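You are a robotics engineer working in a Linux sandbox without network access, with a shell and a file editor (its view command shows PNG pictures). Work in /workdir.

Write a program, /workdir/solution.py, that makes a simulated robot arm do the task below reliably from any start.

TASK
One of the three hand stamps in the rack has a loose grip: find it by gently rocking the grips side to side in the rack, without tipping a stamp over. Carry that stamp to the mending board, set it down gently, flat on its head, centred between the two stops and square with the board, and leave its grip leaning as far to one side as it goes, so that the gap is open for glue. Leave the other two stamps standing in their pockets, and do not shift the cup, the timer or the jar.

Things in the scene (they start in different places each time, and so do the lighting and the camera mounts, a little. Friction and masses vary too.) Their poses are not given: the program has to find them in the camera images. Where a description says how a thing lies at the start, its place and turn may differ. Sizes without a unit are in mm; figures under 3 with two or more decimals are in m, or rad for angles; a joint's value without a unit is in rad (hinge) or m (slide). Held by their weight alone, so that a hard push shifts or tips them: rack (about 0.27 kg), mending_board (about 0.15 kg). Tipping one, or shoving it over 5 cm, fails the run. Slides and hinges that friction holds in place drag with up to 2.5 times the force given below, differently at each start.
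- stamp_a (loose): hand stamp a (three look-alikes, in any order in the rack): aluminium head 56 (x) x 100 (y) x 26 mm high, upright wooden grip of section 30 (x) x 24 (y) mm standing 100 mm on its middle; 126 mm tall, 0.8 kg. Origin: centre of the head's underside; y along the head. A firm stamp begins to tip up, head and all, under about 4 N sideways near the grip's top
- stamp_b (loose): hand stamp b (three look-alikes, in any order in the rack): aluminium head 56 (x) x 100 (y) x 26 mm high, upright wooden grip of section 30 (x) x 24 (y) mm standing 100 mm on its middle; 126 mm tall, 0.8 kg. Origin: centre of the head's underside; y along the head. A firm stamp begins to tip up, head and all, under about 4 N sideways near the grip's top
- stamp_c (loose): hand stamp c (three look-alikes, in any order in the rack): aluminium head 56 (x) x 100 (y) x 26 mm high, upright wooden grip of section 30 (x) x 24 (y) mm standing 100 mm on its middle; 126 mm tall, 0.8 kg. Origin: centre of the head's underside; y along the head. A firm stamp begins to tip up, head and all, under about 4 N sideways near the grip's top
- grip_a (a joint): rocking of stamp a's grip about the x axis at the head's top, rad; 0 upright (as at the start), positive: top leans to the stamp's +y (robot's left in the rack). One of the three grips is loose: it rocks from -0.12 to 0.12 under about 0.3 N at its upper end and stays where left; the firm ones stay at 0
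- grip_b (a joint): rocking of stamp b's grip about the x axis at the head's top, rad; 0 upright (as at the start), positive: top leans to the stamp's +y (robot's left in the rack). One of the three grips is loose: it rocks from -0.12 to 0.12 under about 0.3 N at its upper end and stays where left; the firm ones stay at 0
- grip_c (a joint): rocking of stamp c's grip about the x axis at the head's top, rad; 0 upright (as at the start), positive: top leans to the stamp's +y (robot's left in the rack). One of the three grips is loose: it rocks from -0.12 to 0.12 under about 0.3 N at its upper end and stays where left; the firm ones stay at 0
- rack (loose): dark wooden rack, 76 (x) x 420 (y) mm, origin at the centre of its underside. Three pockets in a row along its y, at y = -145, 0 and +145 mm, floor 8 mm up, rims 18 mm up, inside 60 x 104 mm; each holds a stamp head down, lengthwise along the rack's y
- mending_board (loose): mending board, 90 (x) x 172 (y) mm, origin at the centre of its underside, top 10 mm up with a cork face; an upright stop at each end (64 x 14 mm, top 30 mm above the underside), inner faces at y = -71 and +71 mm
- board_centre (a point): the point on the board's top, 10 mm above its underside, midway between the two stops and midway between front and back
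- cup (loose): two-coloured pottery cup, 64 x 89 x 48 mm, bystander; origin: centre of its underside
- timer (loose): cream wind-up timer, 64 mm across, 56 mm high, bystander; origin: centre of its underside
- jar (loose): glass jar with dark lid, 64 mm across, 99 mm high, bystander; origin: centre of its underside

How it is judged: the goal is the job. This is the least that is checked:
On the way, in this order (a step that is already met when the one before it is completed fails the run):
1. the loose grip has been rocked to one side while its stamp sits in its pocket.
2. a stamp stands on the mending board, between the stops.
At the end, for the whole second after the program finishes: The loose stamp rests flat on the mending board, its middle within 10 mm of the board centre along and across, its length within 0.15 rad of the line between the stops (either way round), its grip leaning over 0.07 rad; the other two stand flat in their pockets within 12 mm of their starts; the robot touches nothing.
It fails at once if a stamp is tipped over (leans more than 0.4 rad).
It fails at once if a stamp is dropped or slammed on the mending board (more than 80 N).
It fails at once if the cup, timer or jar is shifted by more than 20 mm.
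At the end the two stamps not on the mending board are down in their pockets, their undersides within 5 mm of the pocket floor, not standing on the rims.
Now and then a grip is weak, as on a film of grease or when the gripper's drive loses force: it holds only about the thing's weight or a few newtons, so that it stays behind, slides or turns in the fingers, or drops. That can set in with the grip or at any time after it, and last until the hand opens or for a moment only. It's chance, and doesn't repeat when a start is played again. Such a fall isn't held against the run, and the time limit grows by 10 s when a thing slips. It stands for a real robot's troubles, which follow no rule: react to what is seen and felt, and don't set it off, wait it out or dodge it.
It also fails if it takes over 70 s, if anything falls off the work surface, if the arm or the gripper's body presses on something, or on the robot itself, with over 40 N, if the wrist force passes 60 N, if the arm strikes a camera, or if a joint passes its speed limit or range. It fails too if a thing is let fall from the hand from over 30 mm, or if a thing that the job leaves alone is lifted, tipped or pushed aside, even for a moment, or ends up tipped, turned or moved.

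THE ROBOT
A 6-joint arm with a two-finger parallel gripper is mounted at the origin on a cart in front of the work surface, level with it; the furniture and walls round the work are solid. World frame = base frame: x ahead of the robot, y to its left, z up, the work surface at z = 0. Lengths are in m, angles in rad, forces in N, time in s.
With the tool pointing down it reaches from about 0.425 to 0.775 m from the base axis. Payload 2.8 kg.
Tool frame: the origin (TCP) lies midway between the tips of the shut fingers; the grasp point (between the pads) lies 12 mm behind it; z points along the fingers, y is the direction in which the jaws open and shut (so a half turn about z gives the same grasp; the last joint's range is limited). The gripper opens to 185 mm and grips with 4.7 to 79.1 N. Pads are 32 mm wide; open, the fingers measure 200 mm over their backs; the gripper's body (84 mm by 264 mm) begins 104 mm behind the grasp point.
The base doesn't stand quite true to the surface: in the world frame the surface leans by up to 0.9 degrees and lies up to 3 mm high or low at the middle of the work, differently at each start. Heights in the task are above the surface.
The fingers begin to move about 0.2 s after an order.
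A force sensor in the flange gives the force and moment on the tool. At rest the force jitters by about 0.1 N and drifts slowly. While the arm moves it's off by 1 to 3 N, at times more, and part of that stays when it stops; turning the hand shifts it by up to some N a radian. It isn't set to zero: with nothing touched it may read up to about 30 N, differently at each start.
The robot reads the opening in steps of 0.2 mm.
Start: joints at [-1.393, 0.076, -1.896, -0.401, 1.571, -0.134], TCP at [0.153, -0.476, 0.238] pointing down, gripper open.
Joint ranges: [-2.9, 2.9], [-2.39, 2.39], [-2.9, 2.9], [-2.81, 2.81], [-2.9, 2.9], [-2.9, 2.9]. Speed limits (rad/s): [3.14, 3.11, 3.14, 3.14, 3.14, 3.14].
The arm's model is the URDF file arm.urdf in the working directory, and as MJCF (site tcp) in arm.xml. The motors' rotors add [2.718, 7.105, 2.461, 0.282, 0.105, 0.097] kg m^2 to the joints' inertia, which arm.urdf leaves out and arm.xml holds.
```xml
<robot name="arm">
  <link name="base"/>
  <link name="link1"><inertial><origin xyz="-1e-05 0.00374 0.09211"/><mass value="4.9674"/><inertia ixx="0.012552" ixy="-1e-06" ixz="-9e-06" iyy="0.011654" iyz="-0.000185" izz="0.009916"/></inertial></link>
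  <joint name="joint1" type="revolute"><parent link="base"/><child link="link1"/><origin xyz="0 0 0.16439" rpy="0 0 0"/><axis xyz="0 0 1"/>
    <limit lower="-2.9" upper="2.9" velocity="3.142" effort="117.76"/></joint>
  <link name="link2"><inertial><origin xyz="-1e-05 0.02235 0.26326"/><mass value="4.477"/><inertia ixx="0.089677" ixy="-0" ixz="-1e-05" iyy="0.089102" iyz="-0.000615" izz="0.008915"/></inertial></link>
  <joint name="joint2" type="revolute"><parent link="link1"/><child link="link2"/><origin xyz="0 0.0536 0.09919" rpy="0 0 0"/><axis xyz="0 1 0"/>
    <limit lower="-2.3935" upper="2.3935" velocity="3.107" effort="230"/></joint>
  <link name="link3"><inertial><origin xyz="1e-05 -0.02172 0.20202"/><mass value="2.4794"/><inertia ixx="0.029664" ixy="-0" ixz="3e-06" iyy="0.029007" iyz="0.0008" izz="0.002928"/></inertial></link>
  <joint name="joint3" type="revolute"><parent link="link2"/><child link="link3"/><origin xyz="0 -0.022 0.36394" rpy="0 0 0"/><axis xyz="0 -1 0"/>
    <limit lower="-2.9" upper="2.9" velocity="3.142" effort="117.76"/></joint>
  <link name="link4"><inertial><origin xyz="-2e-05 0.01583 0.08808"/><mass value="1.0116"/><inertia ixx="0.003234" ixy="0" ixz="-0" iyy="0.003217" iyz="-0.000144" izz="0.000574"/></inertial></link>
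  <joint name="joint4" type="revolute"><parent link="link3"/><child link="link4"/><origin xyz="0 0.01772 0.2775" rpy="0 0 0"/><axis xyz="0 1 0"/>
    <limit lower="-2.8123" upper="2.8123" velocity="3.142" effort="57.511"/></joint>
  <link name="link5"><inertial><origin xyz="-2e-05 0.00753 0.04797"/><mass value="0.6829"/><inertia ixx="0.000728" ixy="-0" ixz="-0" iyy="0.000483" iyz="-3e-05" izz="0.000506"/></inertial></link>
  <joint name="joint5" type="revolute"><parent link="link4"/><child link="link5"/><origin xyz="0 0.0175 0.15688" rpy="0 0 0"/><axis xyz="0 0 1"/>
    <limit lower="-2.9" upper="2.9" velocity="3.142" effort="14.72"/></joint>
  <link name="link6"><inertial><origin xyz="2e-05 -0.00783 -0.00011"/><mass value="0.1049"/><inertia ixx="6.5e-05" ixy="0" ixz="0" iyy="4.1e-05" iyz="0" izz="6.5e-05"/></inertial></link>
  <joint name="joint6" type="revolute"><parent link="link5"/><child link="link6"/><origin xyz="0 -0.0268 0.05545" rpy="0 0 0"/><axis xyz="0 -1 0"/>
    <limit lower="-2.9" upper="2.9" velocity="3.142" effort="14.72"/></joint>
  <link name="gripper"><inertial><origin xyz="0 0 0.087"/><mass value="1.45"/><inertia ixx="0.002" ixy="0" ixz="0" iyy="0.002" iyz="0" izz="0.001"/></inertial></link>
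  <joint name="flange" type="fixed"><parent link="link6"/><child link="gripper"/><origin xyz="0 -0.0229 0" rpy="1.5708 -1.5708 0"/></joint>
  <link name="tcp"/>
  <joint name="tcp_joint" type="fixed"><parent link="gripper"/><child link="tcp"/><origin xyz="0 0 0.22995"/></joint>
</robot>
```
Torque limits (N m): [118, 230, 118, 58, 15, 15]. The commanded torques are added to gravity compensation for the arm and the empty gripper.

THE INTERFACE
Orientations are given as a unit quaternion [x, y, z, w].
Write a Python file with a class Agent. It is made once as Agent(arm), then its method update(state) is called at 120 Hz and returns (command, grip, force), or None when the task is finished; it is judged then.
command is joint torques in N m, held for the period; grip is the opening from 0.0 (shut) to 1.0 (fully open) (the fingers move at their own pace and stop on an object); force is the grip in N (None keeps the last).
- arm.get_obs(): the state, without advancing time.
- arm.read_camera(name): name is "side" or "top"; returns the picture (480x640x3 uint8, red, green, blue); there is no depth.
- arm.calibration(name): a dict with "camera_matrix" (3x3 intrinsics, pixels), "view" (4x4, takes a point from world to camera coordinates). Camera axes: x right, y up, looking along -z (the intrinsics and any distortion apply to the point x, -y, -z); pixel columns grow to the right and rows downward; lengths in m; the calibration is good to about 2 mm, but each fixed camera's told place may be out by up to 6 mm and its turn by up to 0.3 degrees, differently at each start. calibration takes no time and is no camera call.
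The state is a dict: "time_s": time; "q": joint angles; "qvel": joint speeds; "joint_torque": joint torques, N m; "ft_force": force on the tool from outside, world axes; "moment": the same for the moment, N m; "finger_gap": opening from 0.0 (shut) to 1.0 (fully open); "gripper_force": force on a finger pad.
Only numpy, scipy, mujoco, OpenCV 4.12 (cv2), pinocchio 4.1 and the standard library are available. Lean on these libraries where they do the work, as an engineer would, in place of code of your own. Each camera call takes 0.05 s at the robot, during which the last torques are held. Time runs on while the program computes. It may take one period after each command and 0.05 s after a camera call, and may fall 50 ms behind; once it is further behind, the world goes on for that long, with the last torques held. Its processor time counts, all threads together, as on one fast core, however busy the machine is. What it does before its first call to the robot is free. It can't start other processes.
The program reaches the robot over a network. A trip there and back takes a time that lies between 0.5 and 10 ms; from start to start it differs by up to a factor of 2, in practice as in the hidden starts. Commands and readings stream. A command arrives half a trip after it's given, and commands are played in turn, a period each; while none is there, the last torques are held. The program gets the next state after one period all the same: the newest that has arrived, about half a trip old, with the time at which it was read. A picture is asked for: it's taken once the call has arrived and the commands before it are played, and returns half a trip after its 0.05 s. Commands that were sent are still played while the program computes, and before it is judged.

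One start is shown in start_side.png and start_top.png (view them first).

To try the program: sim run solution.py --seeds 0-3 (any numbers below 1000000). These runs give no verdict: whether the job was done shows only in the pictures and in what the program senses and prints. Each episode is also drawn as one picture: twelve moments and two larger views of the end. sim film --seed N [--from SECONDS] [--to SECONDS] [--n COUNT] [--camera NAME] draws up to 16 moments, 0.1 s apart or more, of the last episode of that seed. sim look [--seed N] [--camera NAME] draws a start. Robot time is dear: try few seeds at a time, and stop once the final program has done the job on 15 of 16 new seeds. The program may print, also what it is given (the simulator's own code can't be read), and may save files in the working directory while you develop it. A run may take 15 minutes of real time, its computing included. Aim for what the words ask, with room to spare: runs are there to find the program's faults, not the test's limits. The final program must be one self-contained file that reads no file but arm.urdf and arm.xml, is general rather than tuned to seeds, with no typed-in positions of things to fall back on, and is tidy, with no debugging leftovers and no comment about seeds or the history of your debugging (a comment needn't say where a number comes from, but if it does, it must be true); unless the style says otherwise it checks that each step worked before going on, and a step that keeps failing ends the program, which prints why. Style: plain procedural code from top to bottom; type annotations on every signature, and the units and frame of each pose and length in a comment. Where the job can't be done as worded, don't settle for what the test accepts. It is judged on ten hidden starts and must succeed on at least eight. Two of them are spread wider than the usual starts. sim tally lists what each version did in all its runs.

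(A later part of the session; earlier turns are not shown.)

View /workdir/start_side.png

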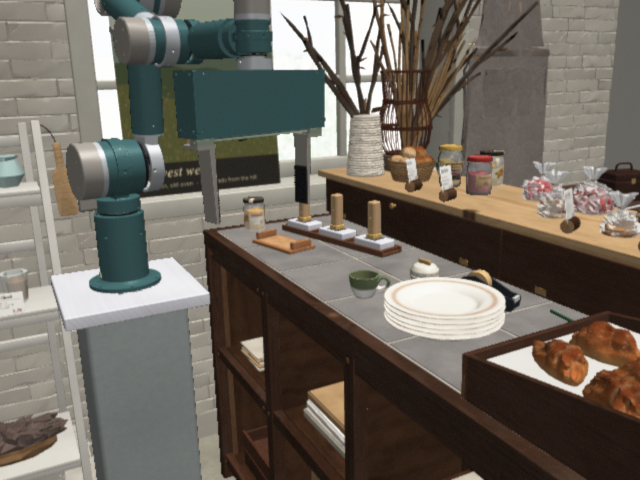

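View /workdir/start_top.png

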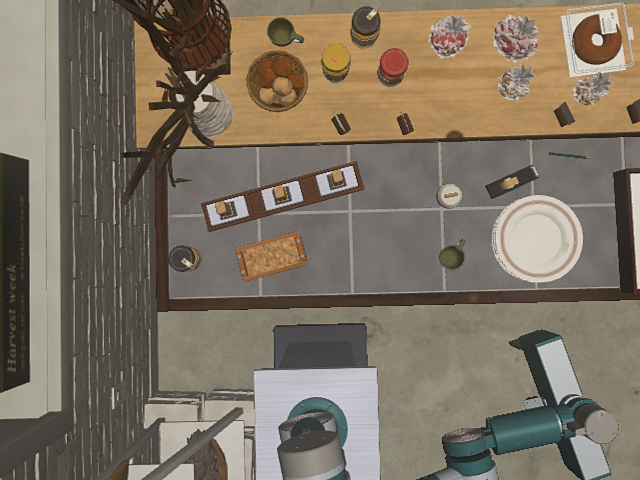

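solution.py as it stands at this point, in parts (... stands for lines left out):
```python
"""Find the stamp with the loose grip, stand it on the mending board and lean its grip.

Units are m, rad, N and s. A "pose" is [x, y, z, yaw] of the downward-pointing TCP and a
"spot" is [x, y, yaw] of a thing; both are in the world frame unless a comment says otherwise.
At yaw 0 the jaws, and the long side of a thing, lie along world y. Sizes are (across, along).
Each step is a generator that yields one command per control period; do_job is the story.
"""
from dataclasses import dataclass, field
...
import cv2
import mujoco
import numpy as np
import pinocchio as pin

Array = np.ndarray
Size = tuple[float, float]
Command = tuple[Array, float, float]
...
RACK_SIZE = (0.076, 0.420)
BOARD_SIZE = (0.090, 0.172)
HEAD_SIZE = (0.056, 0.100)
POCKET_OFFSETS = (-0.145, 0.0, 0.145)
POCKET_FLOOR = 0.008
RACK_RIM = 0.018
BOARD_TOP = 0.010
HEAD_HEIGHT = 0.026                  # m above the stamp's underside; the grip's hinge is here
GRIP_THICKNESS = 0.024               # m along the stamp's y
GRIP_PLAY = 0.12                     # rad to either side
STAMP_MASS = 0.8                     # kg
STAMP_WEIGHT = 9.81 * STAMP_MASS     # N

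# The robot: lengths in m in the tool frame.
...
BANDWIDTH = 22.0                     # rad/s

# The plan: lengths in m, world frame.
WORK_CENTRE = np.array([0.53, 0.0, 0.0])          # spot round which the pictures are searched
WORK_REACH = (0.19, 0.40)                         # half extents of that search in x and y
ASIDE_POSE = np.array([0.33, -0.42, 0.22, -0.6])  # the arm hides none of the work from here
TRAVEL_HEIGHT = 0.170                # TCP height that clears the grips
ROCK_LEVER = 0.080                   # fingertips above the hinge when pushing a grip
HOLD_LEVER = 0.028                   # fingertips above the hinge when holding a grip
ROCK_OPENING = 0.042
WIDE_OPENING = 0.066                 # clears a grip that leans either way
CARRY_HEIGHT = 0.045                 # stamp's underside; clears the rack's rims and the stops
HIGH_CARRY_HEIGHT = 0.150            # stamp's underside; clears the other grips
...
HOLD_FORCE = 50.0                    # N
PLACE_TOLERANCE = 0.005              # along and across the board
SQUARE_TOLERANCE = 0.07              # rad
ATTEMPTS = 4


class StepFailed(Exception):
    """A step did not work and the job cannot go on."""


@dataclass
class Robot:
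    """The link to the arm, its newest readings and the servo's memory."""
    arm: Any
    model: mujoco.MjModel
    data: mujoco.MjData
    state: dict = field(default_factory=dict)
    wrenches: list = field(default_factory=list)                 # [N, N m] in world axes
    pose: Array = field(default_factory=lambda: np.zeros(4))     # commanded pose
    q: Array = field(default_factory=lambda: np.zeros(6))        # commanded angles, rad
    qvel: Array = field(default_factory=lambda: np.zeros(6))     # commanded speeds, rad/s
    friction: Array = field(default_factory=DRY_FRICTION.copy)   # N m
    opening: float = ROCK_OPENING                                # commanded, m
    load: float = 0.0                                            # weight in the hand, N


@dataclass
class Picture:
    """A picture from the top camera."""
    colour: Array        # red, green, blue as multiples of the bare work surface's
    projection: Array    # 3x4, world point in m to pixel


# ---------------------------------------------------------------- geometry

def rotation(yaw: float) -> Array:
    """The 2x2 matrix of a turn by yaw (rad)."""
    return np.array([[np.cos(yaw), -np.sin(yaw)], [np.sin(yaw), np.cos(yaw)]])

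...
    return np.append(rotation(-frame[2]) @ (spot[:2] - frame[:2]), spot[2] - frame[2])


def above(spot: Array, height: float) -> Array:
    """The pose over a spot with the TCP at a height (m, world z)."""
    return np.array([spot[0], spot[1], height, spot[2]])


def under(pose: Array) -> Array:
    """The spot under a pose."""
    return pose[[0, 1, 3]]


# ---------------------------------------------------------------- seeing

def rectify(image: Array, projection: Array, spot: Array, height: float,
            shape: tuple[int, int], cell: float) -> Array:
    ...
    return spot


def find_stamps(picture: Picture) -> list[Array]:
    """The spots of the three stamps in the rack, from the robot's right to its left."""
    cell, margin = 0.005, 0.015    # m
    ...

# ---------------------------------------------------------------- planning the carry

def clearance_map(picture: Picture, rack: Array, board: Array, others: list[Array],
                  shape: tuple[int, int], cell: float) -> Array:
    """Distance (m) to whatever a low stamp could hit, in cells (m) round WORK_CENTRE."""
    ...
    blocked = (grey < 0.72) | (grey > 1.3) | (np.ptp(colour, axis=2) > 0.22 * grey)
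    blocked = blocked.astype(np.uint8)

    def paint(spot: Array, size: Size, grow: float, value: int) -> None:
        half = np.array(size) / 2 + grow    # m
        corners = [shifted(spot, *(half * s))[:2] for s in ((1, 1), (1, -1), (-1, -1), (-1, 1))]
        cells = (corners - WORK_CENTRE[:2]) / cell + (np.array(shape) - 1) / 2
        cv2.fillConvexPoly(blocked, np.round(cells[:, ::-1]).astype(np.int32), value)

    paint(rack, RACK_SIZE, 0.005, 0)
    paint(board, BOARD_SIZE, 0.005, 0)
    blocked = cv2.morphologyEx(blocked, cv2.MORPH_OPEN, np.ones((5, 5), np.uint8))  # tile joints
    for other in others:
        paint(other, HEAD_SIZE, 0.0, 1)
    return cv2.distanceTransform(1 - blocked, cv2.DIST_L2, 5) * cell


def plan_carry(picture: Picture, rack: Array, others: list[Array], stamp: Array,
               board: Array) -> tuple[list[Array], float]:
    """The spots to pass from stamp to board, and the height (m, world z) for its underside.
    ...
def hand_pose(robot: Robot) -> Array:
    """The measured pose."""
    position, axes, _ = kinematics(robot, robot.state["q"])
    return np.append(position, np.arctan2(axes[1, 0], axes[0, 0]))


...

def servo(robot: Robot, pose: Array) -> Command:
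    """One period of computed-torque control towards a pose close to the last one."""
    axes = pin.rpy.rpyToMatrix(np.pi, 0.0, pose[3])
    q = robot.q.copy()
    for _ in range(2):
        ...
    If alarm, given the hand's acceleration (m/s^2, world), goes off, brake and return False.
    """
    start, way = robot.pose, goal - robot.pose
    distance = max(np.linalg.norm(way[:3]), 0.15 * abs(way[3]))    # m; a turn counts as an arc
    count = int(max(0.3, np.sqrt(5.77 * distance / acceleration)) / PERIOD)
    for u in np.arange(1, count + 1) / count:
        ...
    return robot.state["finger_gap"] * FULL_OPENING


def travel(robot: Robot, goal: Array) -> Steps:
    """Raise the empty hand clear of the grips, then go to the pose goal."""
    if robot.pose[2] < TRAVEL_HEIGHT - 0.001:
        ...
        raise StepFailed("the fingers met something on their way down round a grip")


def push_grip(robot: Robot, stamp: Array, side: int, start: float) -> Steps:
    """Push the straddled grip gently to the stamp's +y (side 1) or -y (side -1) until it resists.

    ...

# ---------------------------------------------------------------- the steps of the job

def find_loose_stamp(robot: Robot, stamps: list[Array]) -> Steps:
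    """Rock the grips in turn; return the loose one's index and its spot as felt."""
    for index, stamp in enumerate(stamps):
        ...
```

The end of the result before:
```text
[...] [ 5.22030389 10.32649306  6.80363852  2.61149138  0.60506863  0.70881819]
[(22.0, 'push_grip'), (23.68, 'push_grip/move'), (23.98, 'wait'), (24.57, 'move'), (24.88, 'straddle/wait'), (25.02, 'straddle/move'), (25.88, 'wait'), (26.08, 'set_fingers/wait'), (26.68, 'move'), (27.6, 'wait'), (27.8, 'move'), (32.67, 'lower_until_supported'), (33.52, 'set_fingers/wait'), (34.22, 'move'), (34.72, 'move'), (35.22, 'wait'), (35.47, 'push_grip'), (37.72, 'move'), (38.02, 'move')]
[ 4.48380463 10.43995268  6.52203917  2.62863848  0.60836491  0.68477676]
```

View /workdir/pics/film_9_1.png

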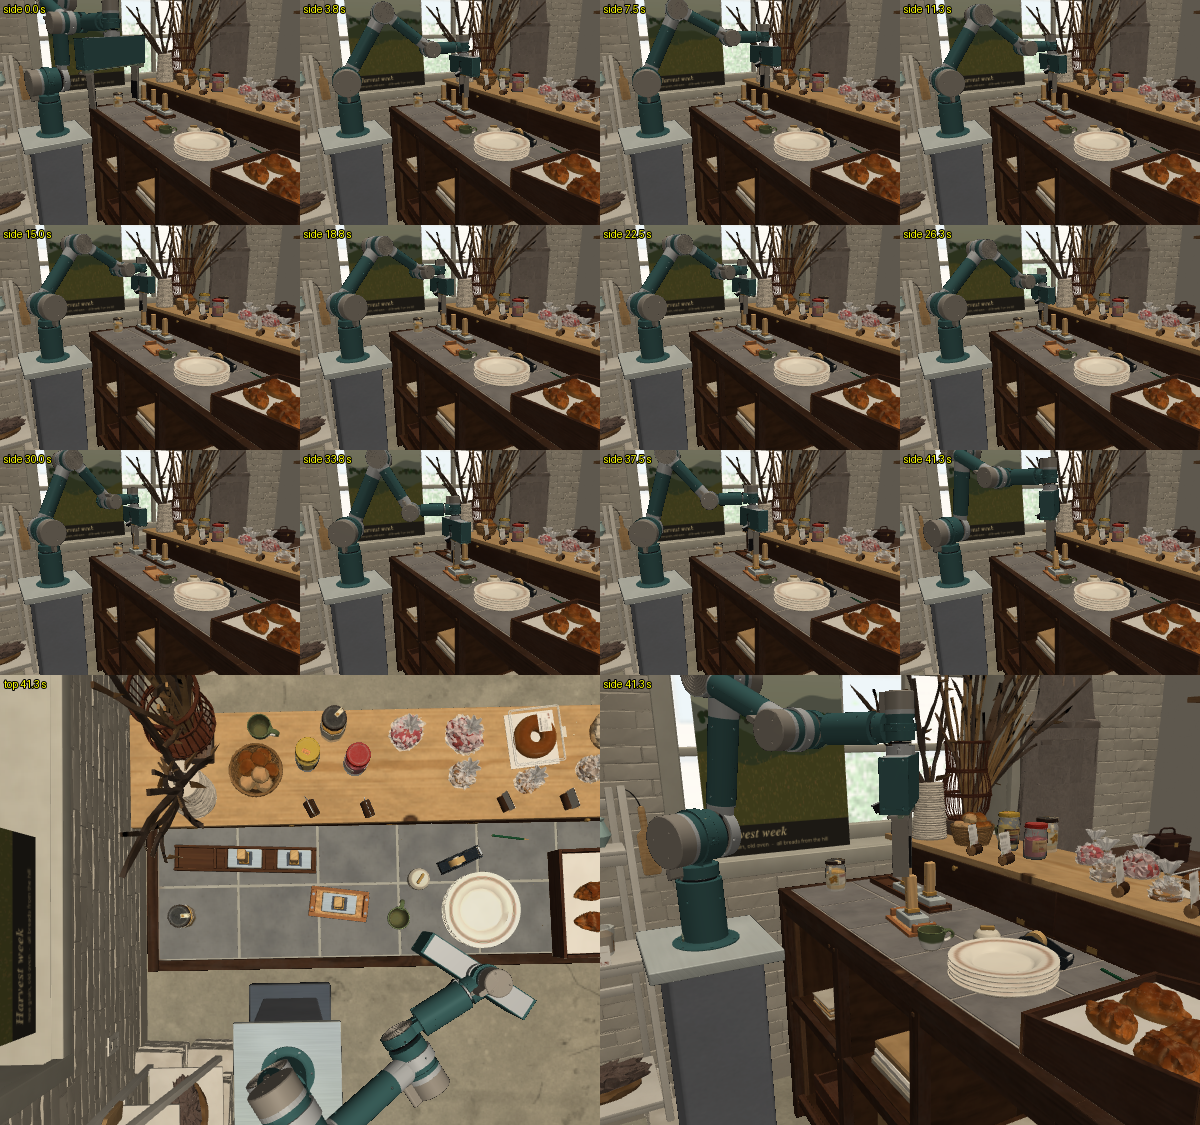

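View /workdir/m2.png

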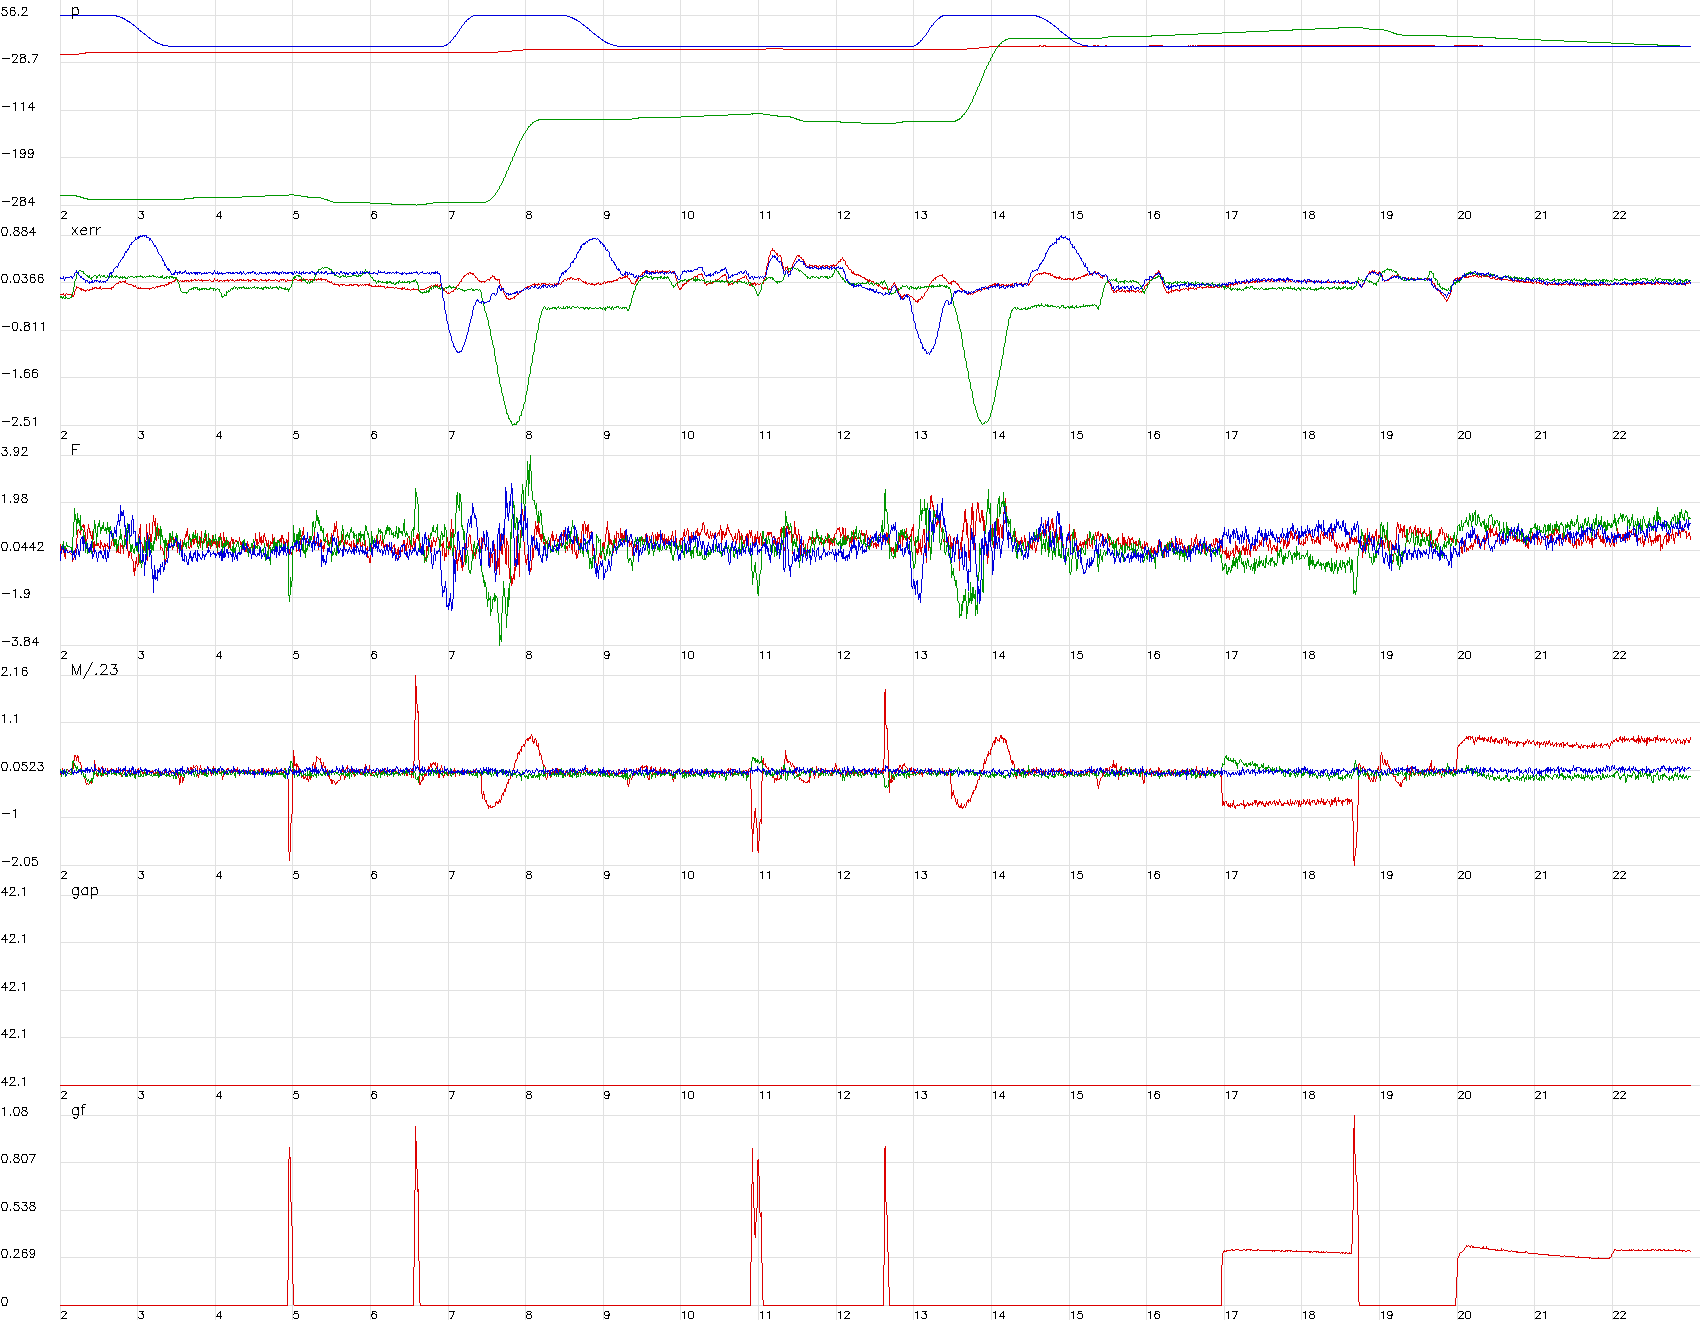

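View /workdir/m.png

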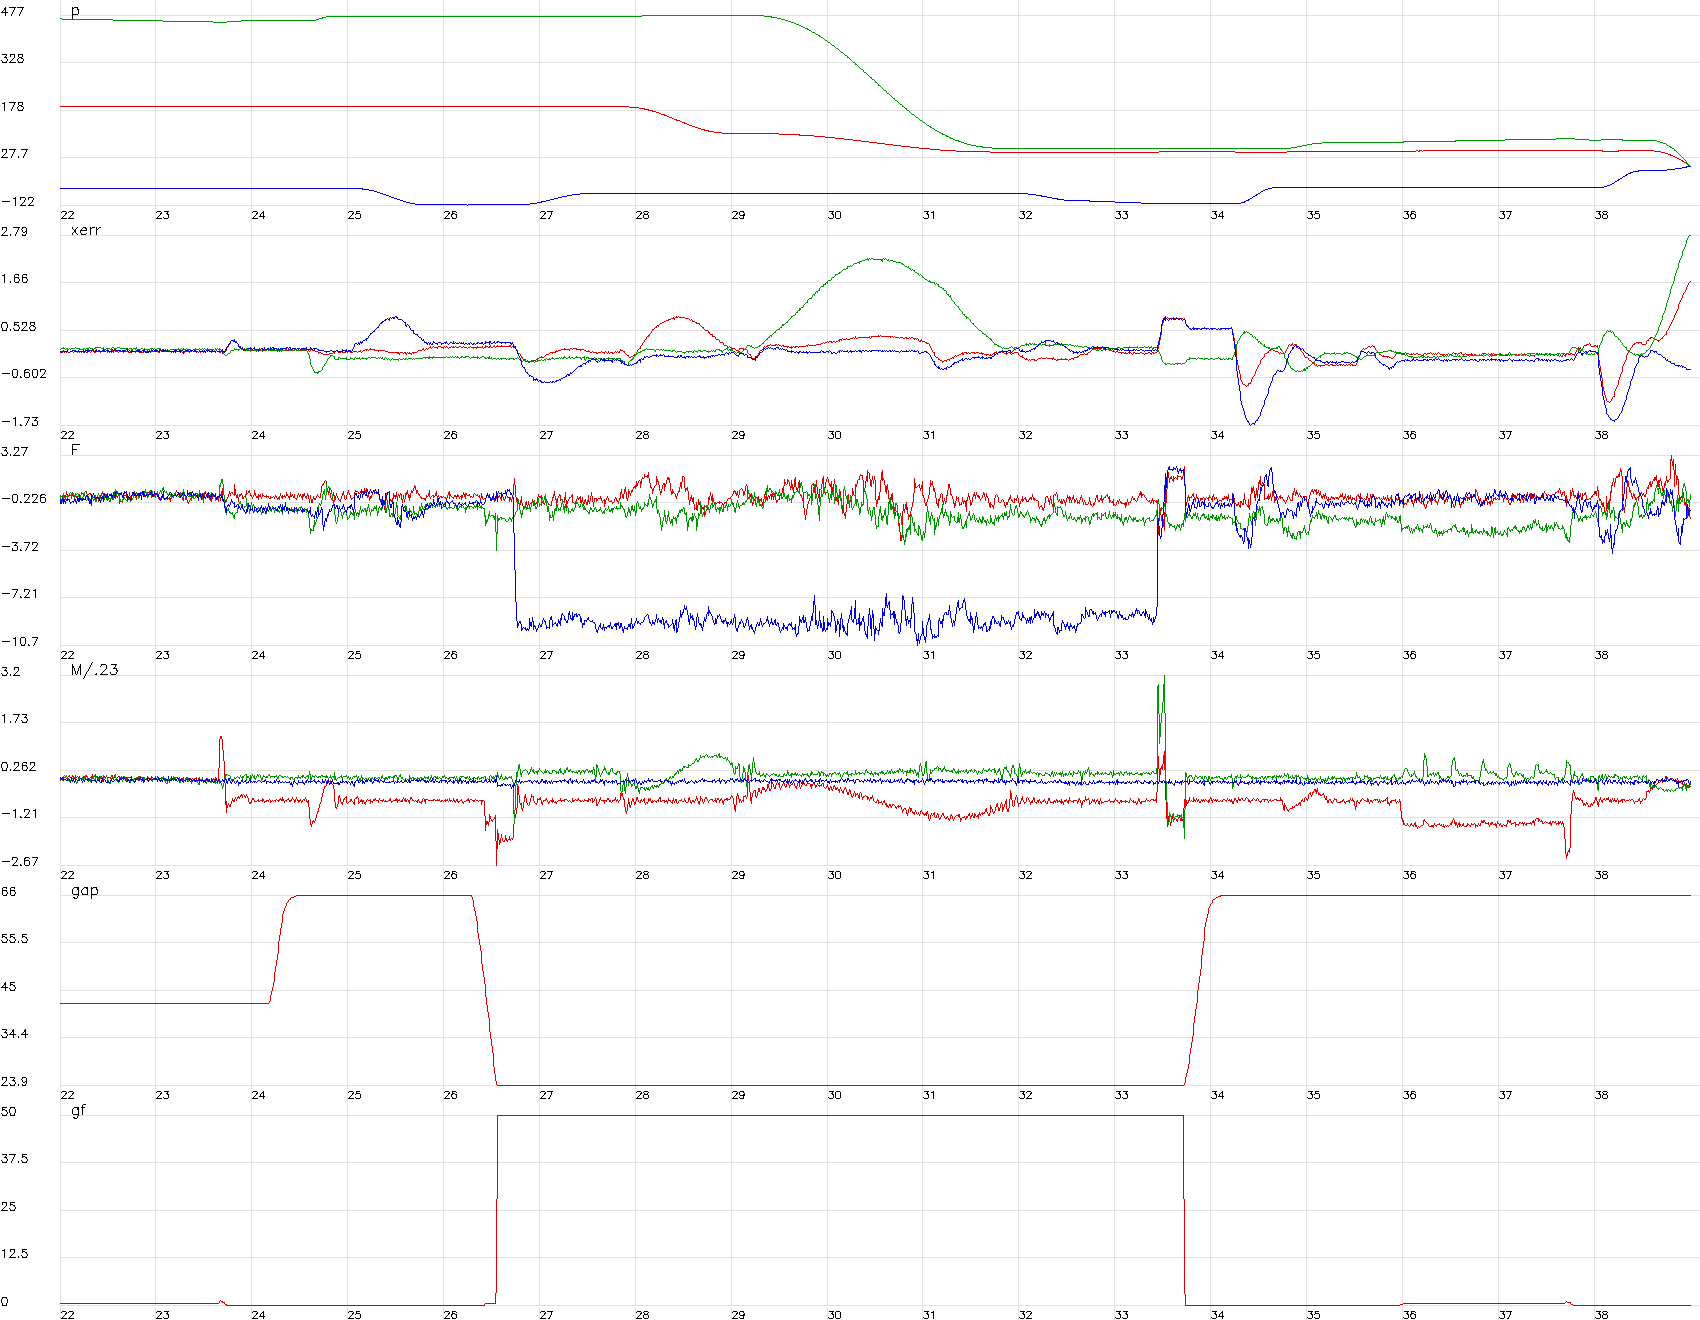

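```bash
cd /workdir; cat > edit.py <<'E'
s=open('solution.py').read()
def rep(a,b):
    global s
    assert s.count(a)==1,(s.count(a),a); s=s.replace(a,b)
def between(a,b,new):
    global s
    i=s.index(a); j=s.index(b,i); s=s[:i]+new+s[j:]
between('Units are m','Each step is','''Units are m, rad, N and s. A "pose" is [x, y, z, yaw, pitch] of the TCP (pitch 0: pointing down)
and a "spot" is [x, y, yaw] of a thing; both are in the world frame unless a comment says not.
At yaw 0 the jaws, and the long side of a thing, lie along world y. Sizes are (across, along).
''')
rep('import pinocchio as pin\n','import pinocchio as pin\nfrom scipy.optimize import linprog\n')
rep('POCKET_OFFSETS = (-0.145, 0.0, 0.145)\n','''COLLAR_SIZE = (0.038, 0.042)         # the dark patch round a grip's foot, measured in pictures
POCKET_SIZE = (0.060, 0.104)
POCKET_OFFSETS = (-0.145, 0.0, 0.145)
STOP_SIZE = (0.064, 0.014)
STOP_OFFSETS = (-0.078, 0.078)
''')
rep('BOARD_TOP = 0.010\n','BOARD_TOP = 0.010\nSTOP_TOP = 0.030\n')
rep('''STAMP_MASS = 0.8                     # kg
STAMP_WEIGHT = 9.81 * STAMP_MASS     # N''','''GRAVITY = 9.81                       # m/s^2
STAMP_WEIGHT = 0.8 * GRAVITY         # N
FOOTPRINT = np.mgrid[-0.5:0.5:15j, -0.5:0.5:15j].reshape(2, -1).T * HEAD_SIZE   # [x, y] points''')
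between('WORK_CENTRE =','TRAVEL_HEIGHT =','''WORK_CENTRE = np.array([0.53, 0.0, 0.0])    # spot in the middle of the area worked in
WORK_REACH = (0.19, 0.40)                   # half extents of that area in x and y
ASIDE_POSE = np.array([0.33, -0.42, 0.22, -0.6, 0.0])    # here the arm hides none of the work
''')
rep('ROCK_OPENING = 0.042\n','HANG = HEAD_HEIGHT + HOLD_LEVER      # TCP above a held stamp\'s underside\nROCK_OPENING = 0.042\n')
rep('np.zeros(4))','np.zeros(5))')
rep('''# ---------------------------------------------------------------- geometry
''','''@dataclass
class Scene:
    """The latest picture and the spots of the things in it."""
    picture: Picture
    rack: Array
    board: Array
    loose: Array
    firm: list[Array]


# ---------------------------------------------------------------- geometry
''')
between('def above(','def under(','''def above(spot: Array, height: float, pitch: float = 0.0) -> Array:
    """The pose over a spot with the TCP at a height (m, world z) and a pitch (rad)."""
    return np.array([spot[0], spot[1], height, spot[2], pitch])


''')
rep('''# ---------------------------------------------------------------- seeing
''','''def footprints(spots: Array) -> Array:
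    """For each of n spots, the [x, y] points (m, world) under a stamp's head there."""
    return spots[:, None, :2] + np.einsum("ijs,pj->spi", rotation(spots[:, 2]), FOOTPRINT)


def ground(scene: Scene, points: Array) -> Array:
    """The height (m above the surface) of rack, board or surface at [x, y] points (m, world)."""
    pocket = np.add(POCKET_SIZE, 0.006)    # m, widened by what the camera may be out
    layers = [(scene.rack, RACK_SIZE, RACK_RIM), (scene.board, BOARD_SIZE, BOARD_TOP)]
    layers += [(shifted(scene.rack, 0.0, y), pocket, POCKET_FLOOR) for y in POCKET_OFFSETS]
    layers += [(shifted(scene.board, 0.0, y), STOP_SIZE, STOP_TOP) for y in STOP_OFFSETS]
    heights = np.zeros(points.shape[:-1])
    for spot, size, top in layers:
        local = np.abs((points - spot[:2]) @ rotation(spot[2]))
        heights[(local[..., 0] < size[0] / 2) & (local[..., 1] < size[1] / 2)] = top
    return heights


def resting_plane(scene: Scene, stamp: Array) -> Array:
    """How a stamp's underside lies at a spot: as low as the ground under it allows.

    Returns [slope along its x, slope along its y, height of its middle in m above the surface].
    """
    heights = ground(scene, footprints(stamp[None])[0])
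    terms = np.column_stack([FOOTPRINT, np.ones(len(FOOTPRINT))])
    return linprog([0, 0, 1], -terms, -heights, bounds=[(-0.4, 0.4), (-0.4, 0.4), (0, None)]).x


def is_placed(scene: Scene) -> bool:
    """Whether the loose stamp stands centred on the board and square with it."""
    off = np.abs(relative(scene.loose, scene.board))
    return bool(max(off[:2]) < PLACE_TOLERANCE and off[2] < SQUARE_TOLERANCE)


# ---------------------------------------------------------------- seeing
''')
rep('def find_stamps(','''def find_released_stamp(picture: Picture, guess: Array) -> Array:
    """The spot of the stamp that the hand let go of near the spot guess."""
    cell, margin = 0.002, 0.008    # m
    collar_margins = (np.subtract(HEAD_SIZE, COLLAR_SIZE) / 2 + margin) / cell
    rows, columns = np.round(collar_margins).astype(int)
    template = box(HEAD_SIZE, margin, cell)
    template[rows:-rows, columns:-columns] = 0
    pale = np.clip(picture.colour[..., 2], 0.95, 1.35)
    rough, score = match(pale, picture.projection, template, cell, BOARD_TOP + HEAD_HEIGHT, guess,
                         (0.04, 0.05), np.arange(-0.6, 0.61, 0.05), cv2.TM_CCOEFF_NORMED)
    if score < 0.4:
        raise StepFailed("the loose stamp is not to be seen standing where it was let go")
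    return find_head(picture, rough, BOARD_TOP, 0.004, 0.06)


def find_stamps(''')
between('def clearance_map(','    def paint(','''def clearance_map(scene: Scene, shape: tuple[int, int], cell: float) -> Array:
    """Distance (m) to whatever a low stamp could hit, in cells (m) round WORK_CENTRE."""
    picture = scene.picture
    colour = rectify(picture.colour, picture.projection, WORK_CENTRE, RACK_RIM, shape, cell)
    grey = colour.mean(axis=2)
    tiles = (grey > 0.72) & (grey < 1.3) & (np.ptp(colour, axis=2) < 0.22 * grey)
    low_dark_wood = (grey < 0.72) & (colour[..., 0] > 1.3 * colour[..., 1])
    blocked = (~tiles & ~low_dark_wood).astype(np.uint8)

''')
rep('paint(rack,','paint(scene.rack,');rep('paint(board,','paint(scene.board,')
rep('''    for other in others:
        paint(other,''','''    for stamp in scene.firm:
        paint(stamp,''')
between('def plan_carry(','# ------','''def plan_carry(scene: Scene) -> tuple[list[Array], float]:
    """The spots the loose stamp passes to the board, and its underside's height (m, world z).

    It goes low, so that it cannot fall far: straight, or out of the row and along it, and if
    possible not over a stop. Only if every such way is blocked does it go over the top.
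    """
    shape, cell, wanted = (150, 260), 0.004, 0.022    # cells, m, m of clearance
    clearance = clearance_map(scene, shape, cell)
    rack, board = scene.rack, scene.board
    start, end = relative(scene.loose, rack)[1], relative(board, rack)[1]    # m along the rack
    routes = [[board]]
    for out in (-0.075, -0.085, -0.105, 0.075, 0.085):                       # m across the rack
        routes.append([shifted(rack, out, start), board])
        for along in (start + 0.7 * (end - start), end):
            routes.append([shifted(rack, out, start), shifted(rack, out, along), board])
    best_plan, best_cost = ([board], HIGH_CARRY_HEIGHT), np.inf
    for route in routes:
        corners = np.array([scene.loose] + route)
        if np.any(np.abs(corners[1:-1] - WORK_CENTRE)[:, :2] > WORK_REACH):
            continue
        points = footprints(np.linspace(corners[:-1], corners[1:], 16).reshape(-1, 3))[:, ::2]
        cells = np.round((points - WORK_CENTRE[:2]) / cell + (np.array(shape) - 1) / 2)
        rows, columns = np.clip(cells, 0, np.array(shape) - 1).astype(int).T
        gap = clearance[rows, columns].min()
        legs = np.linalg.norm(np.diff(corners[:, :2], axis=0), axis=1)
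        over_stop = (ground(scene, points).max(axis=1) == STOP_TOP).reshape(16, -1).mean(axis=0)
        cost = legs @ (1 + 2 * over_stop) + 0.03 * len(route) + 30 * max(0.0, wanted - gap)
        if gap > 0.007 and cost < best_cost:
            best_plan, best_cost = (route, CARRY_HEIGHT), cost
    return best_plan


''')
rep('''np.append(position, np.arctan2(axes[1, 0], axes[0, 0]))''','''np.append(position, pin.rpy.matrixToRpy(axes)[[2, 1]])''')
rep('(np.pi, 0.0, pose[3])','(np.pi, pose[4], pose[3])')
rep('''0.15 * abs(way[3]))    # m; a turn counts as an arc''','''0.15 * np.linalg.norm(way[3:]))    # m; turns as arcs''')
between('def travel(','def push_grip(','''def at_height(robot: Robot, height: float) -> Array:
    """The commanded pose with another TCP height (m, world z)."""
    return above(under(robot.pose), height, robot.pose[4])


def travel(robot: Robot, goal: Array, opening: float) -> Steps:
    """Raise the empty hand clear of the grips, then go to the pose goal with an opening (m)."""
    if robot.pose[2] < TRAVEL_HEIGHT - 0.001:
        yield from move(robot, at_height(robot, TRAVEL_HEIGHT))
    robot.opening = opening
    yield from move(robot, goal)


def straddle(robot: Robot, height: float) -> Steps:
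    """Lower the open fingers round the grip below them to a TCP height (m, world z)."""
    yield from wait(robot, 0.15)
    zero = wrench(robot, 12)

    def blocked(_: Array) -> bool:
        return wrench(robot, 3)[2] - zero[2] > 6.0

    if not (yield from move(robot, at_height(robot, height), 0.4, blocked)):
        yield from move(robot, at_height(robot, TRAVEL_HEIGHT))
        raise StepFailed("the fingers met something on their way down round a grip")


''')
between('def find_loose_stamp(','class Agent','''def retry(step: Callable[[int], Steps], tries: int) -> Steps:
    """Run a step, telling it how often it has failed, until it works; return its result."""
    for failures in range(tries - 1):
        try:
            return (yield from step(failures))
        except StepFailed as reason:
            print(f"trying again: {reason}")
    return (yield from step(tries - 1))


def survey(robot: Robot) -> Steps:
    """Return a picture, and the spots of the stamps and the board as the camera sees them."""
    yield from wait(robot, 0.05)
    picture = take_picture(robot.arm, np.zeros(2))
    return picture, find_stamps(picture), find_board(picture)


def calibrate(robot: Robot, spot: Array) -> Steps:
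    """Show the hand to the camera over a spot; return seen minus true [x, y] (m, world)."""
    yield from travel(robot, above(spot, TRAVEL_HEIGHT), ROCK_OPENING)
    yield from wait(robot, 0.2)
    return find_camera_error(take_picture(robot.arm, np.zeros(2)), hand_pose(robot))


def find_loose_stamp(robot: Robot, stamps: list[Array], opening: float) -> Steps:
    """Rock the grips in turn with an opening (m); return the loose one's index and felt spot."""
    doubt = (opening - GRIP_THICKNESS) / 2 - 0.003    # m by which a grip may be off its spot
    for index, stamp in enumerate(stamps):
        yield from travel(robot, above(stamp, TRAVEL_HEIGHT), opening)
        yield from straddle(robot, POCKET_FLOOR + HEAD_HEIGHT + ROCK_LEVER)
        left = yield from push_grip(robot, stamp, 1, -doubt)
        right = yield from push_grip(robot, stamp, -1, left + 0.004)
        print(f"stamp {index + 1} from the right: {1000 * (left - right):.1f} mm of play")
        if left - right > GRIP_PLAY * ROCK_LEVER:
            return index, shifted(stamp, 0.0, (left + right) / 2)
    raise StepFailed("none of the three grips rocks")


def release(robot: Robot) -> Steps:
    """Let go of the stamp."""
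    robot.load = 0.0
    if (yield from set_fingers(robot, WIDE_OPENING)) < WIDE_OPENING - 0.005:
        raise StepFailed("the fingers did not open")


def grasp(robot: Robot, scene: Scene) -> Steps:
    """Close on the loose stamp's grip, low down; return the wrench felt with the hand empty."""
    slope_x, slope_y, floor = resting_plane(scene, scene.loose)
    spot = shifted(scene.loose, -slope_x * HOLD_LEVER, -slope_y * HOLD_LEVER)
    yield from travel(robot, above(spot, TRAVEL_HEIGHT, -np.arcsin(slope_x)),
                      WIDE_OPENING + 0.15 * abs(slope_y))
    yield from straddle(robot, floor + HANG)
    yield from wait(robot, 0.2)
    empty = wrench(robot, 18)
    if abs((yield from set_fingers(robot, 0.0)) - GRIP_THICKNESS) > 0.005:
        yield from release(robot)
        raise StepFailed("the fingers did not close flat on the grip")
    return empty


def move_loaded(robot: Robot, goal: Array, empty: Array, acceleration: float) -> Steps:
    """Take the stamp to the pose goal; stop and return False if it slips or touches anything.

    Empty is the wrench of the empty hand and acceleration the peak in m/s^2.
    """
    yield from wait(robot, 0.15)
    loaded = wrench(robot, 12)
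    weight = empty[2] - loaded[2]
    mass_lever = HAND_MASS_LEVER + weight / GRAVITY * (SENSOR_TO_TCP + HANG - HEAD_HEIGHT / 2)

    def disturbed(hand_acceleration: Array) -> bool:
        change = wrench(robot, 5) - loaded
        inertial = mass_lever * np.array([-hand_acceleration[1], hand_acceleration[0]])    # N m
        return abs(change[2]) > 0.55 * weight or np.linalg.norm(change[3:5] - inertial) > 0.15

    if weight < 0.6 * STAMP_WEIGHT:
        return False
    return (yield from move(robot, goal, acceleration, disturbed))


def lower_until_supported(robot: Robot, empty: Array) -> Steps:
    """Creep down until the hand feels the wrench empty again, or the surface must be reached."""
    speed = 0.0
    while wrench(robot, 3)[2] < empty[2] - 2.0 and robot.pose[2] > HANG - 0.012:
        speed = min(speed + 0.1 * PERIOD, 0.012)
        yield servo(robot, at_height(robot, robot.pose[2] - speed * PERIOD))


def follow_route(robot: Robot, scene: Scene, route: list[Array], height: float,
                 empty: Array) -> Steps:
    """Lift the held stamp's underside to height (m, world z) and pass the route's spots.

    Returns whether it arrived. After a slip it is lowered onto what lies below; if it would
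    not stand flat there, it is lifted once more rather than let go.
    """
    yield from move(robot, above(scene.loose, height + HANG), 0.25)
    lifted_again = False
    for spot in route:
        while not (yield from move_loaded(robot, above(spot, robot.pose[2]), empty, 0.25)):
            yield from wait(robot, 0.2)
            yield from lower_until_supported(robot, empty)
            below = ground(scene, footprints(under(robot.pose)[None]))
            if lifted_again or np.ptp(below) == 0:
                return False
            lifted_again = True
            yield from move(robot, at_height(robot, robot.pose[2] + height - below.max()), 0.25)
    return True


def carry_to_board(robot: Robot, scene: Scene) -> Steps:
    """Pick the loose stamp up and set it down gently on the board's centre."""
    route, height = plan_carry(scene)
    empty = yield from grasp(robot, scene)
    arrived = yield from follow_route(robot, scene, route, height, empty)
    if arrived:
        just_above = at_height(robot, robot.pose[2] - height + BOARD_TOP + 0.011)
        yield from move_loaded(robot, just_above, empty, 0.1)
    yield from lower_until_supported(robot, empty)
    scene.loose = under(hand_pose(robot))
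    yield from release(robot)
    if not arrived or abs(robot.pose[2] - HANG - BOARD_TOP) > 0.009:
        raise StepFailed("the stamp slipped in the fingers or touched something on its way")


def lean_grip(robot: Robot, stamp: Array) -> Steps:
    """Push the grip of the stamp standing at a spot on the board over to its stop."""
    yield from travel(robot, above(stamp, TRAVEL_HEIGHT), WIDE_OPENING)
    yield from straddle(robot, BOARD_TOP + HEAD_HEIGHT + ROCK_LEVER)
    lean = (yield from push_grip(robot, stamp, 1, -0.003)) / ROCK_LEVER    # rad
    print(f"grip leaned by about {lean:.2f} rad")
    if lean < 0.7 * GRIP_PLAY:
        raise StepFailed("the grip did not lean all the way")


def look_again(robot: Robot, scene: Scene, camera_error: Array) -> Steps:
    """Move the arm out of view and bring the scene up to date; camera_error as for take_picture."""
    yield from travel(robot, ASIDE_POSE, WIDE_OPENING)
    yield from wait(robot, 0.1)
    scene.picture = take_picture(robot.arm, camera_error)
    scene.loose = find_released_stamp(scene.picture, scene.loose)
    scene.board = find_board(scene.picture, scene.board)


def prepare_for_glue(robot: Robot, scene: Scene, camera_error: Array, failures: int) -> Steps:
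    """Get the loose stamp onto the board from wherever it stands, lean its grip and check it."""
    if failures:
        yield from look_again(robot, scene, camera_error)
    if not is_placed(scene):
        yield from carry_to_board(robot, scene)
    yield from lean_grip(robot, scene.loose)
    yield from look_again(robot, scene, camera_error)
    across, along, turn = relative(scene.loose, scene.board)    # m, m, rad in the board's frame
    print(f"off the centre: {1000 * across:.1f} mm across, {1000 * along:.1f} mm along, "
          f"{turn:.2f} rad")
    if not is_placed(scene):
        raise StepFailed("the stamp is not centred and square on the board")


def do_job(robot: Robot) -> Steps:
    """The whole task."""
    robot.q, robot.pose = np.array(robot.state["q"]), hand_pose(robot)
    picture, seen_stamps, seen_board = yield from retry(lambda _: survey(robot), 3)

    camera_error = yield from retry(lambda failures: calibrate(robot, seen_stamps[failures]), 3)
    stamps = [spot - [*camera_error, 0] for spot in seen_stamps]
    openings = (ROCK_OPENING, WIDE_OPENING)
    index, loose = yield from retry(
        lambda failures: find_loose_stamp(robot, stamps, openings[failures]), len(openings))

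    # Where the loose stamp was felt tells the camera's error better than the hand's picture did.
    camera_error = (seen_stamps[index] - loose)[:2]
    picture.projection[:, 3] += picture.projection[:, :2] @ camera_error
    board, *stamps = [spot - [*camera_error, 0] for spot in [seen_board, *seen_stamps]]
    scene = Scene(picture, np.mean(stamps, axis=0), board, loose,
                  stamps[:index] + stamps[index + 1:])

    yield from retry(lambda failures: prepare_for_glue(robot, scene, camera_error, failures), 4)
    print("done")


''')
rep('ATTEMPTS = 4\n','')
open('solution.py','w').write(s)
E
python3 edit.py && python3 tv.py 10 40 | awk '{print $1,$3,$(NF-2),$(NF-1),$NF}' | tr '\n' ';'; cat solution.py logtail.py > dev.py; sim run dev.py --seeds 28-31
```

View /workdir/m.png

```text
seed 28: ran (52.53 s, 0.13 s of it while the program computed)
  peaks (forces smoothed over 0.04 s; joint_speed as a share of its limit): {'wrist_N': 10.87, 'joint_speed': 0.52}
  printed:
    data/log_802324.pkl
    stamp 1 from the right: -0.1 mm of play
    stamp 2 from the right: 18.9 mm of play
    trying again: the stamp slipped in the fingers or touched something on its way
    grip leaned by about 0.12 rad
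    off the centre: 1.3 mm across, -0.1 mm along, 0.01 rad
    done
seed 29: ran (32.22 s, 0.07 s of it while the program computed)
  peaks (forces smoothed over 0.04 s; joint_speed as a share of its limit): {'wrist_N': 9.81, 'joint_speed': 0.46}
  printed:
    data/log_350191.pkl
    stamp 1 from the right: 18.9 mm of play
    grip leaned by about 0.14 rad
    off the centre: -0.7 mm across, -2.1 mm along, 0.00 rad
    done
seed 30: ran (40.77 s, 0.12 s of it while the program computed)
  peaks (forces smoothed over 0.04 s; joint_speed as a share of its limit): {'wrist_N': 9.05, 'joint_speed': 0.47}
  printed:
    data/log_151033.pkl
    stamp 1 from the right: -0.3 mm of play
    stamp 2 from the right: 20.1 mm of play
    grip leaned by about 0.13 rad
    off the centre: 1.3 mm across, -0.1 mm along, 0.00 rad
    done
seed 31: stopped at 70.00 s: out of time (70.0 s, 0.21 s of it while the program computed)
  peaks (forces smoothed over 0.04 s; joint_speed as a share of its limit): {'wrist_N': 10.72, 'joint_speed': 0.53}
  printed:
    data/log_200488.pkl
    stamp 1 from the right: -0.2 mm of play
    stamp 2 from the right: 19.6 mm of play
    trying again: the stamp slipped in the fingers or touched something on its way
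    trying again: the stamp slipped in the fingers or touched something on its way
seed 28 drawn, picture: /workdir/pics/film_13_28.png
seed 29 drawn, picture: /workdir/pics/film_13_29.png
seed 30 drawn, picture: /workdir/pics/film_13_30.png
seed 31 drawn, picture: /workdir/pics/film_13_31.png
4 run
Traceback (most recent call last):
  File "/workdir/tv.py", line 29, in <module>
    rect(s,S.HEAD_SIZE,.034);r,h=S.plan_carry(p,np.mean(st,0),st[:k]+st[k+1:],s,b);hs.append(h)
                                 ~~~~~~~~~~~~^^^^^^^^^^^^^^^^^^^^^^^^^^^^^^^^^^^^^
TypeError: plan_carry() takes 1 positional argument but 5 were given
```

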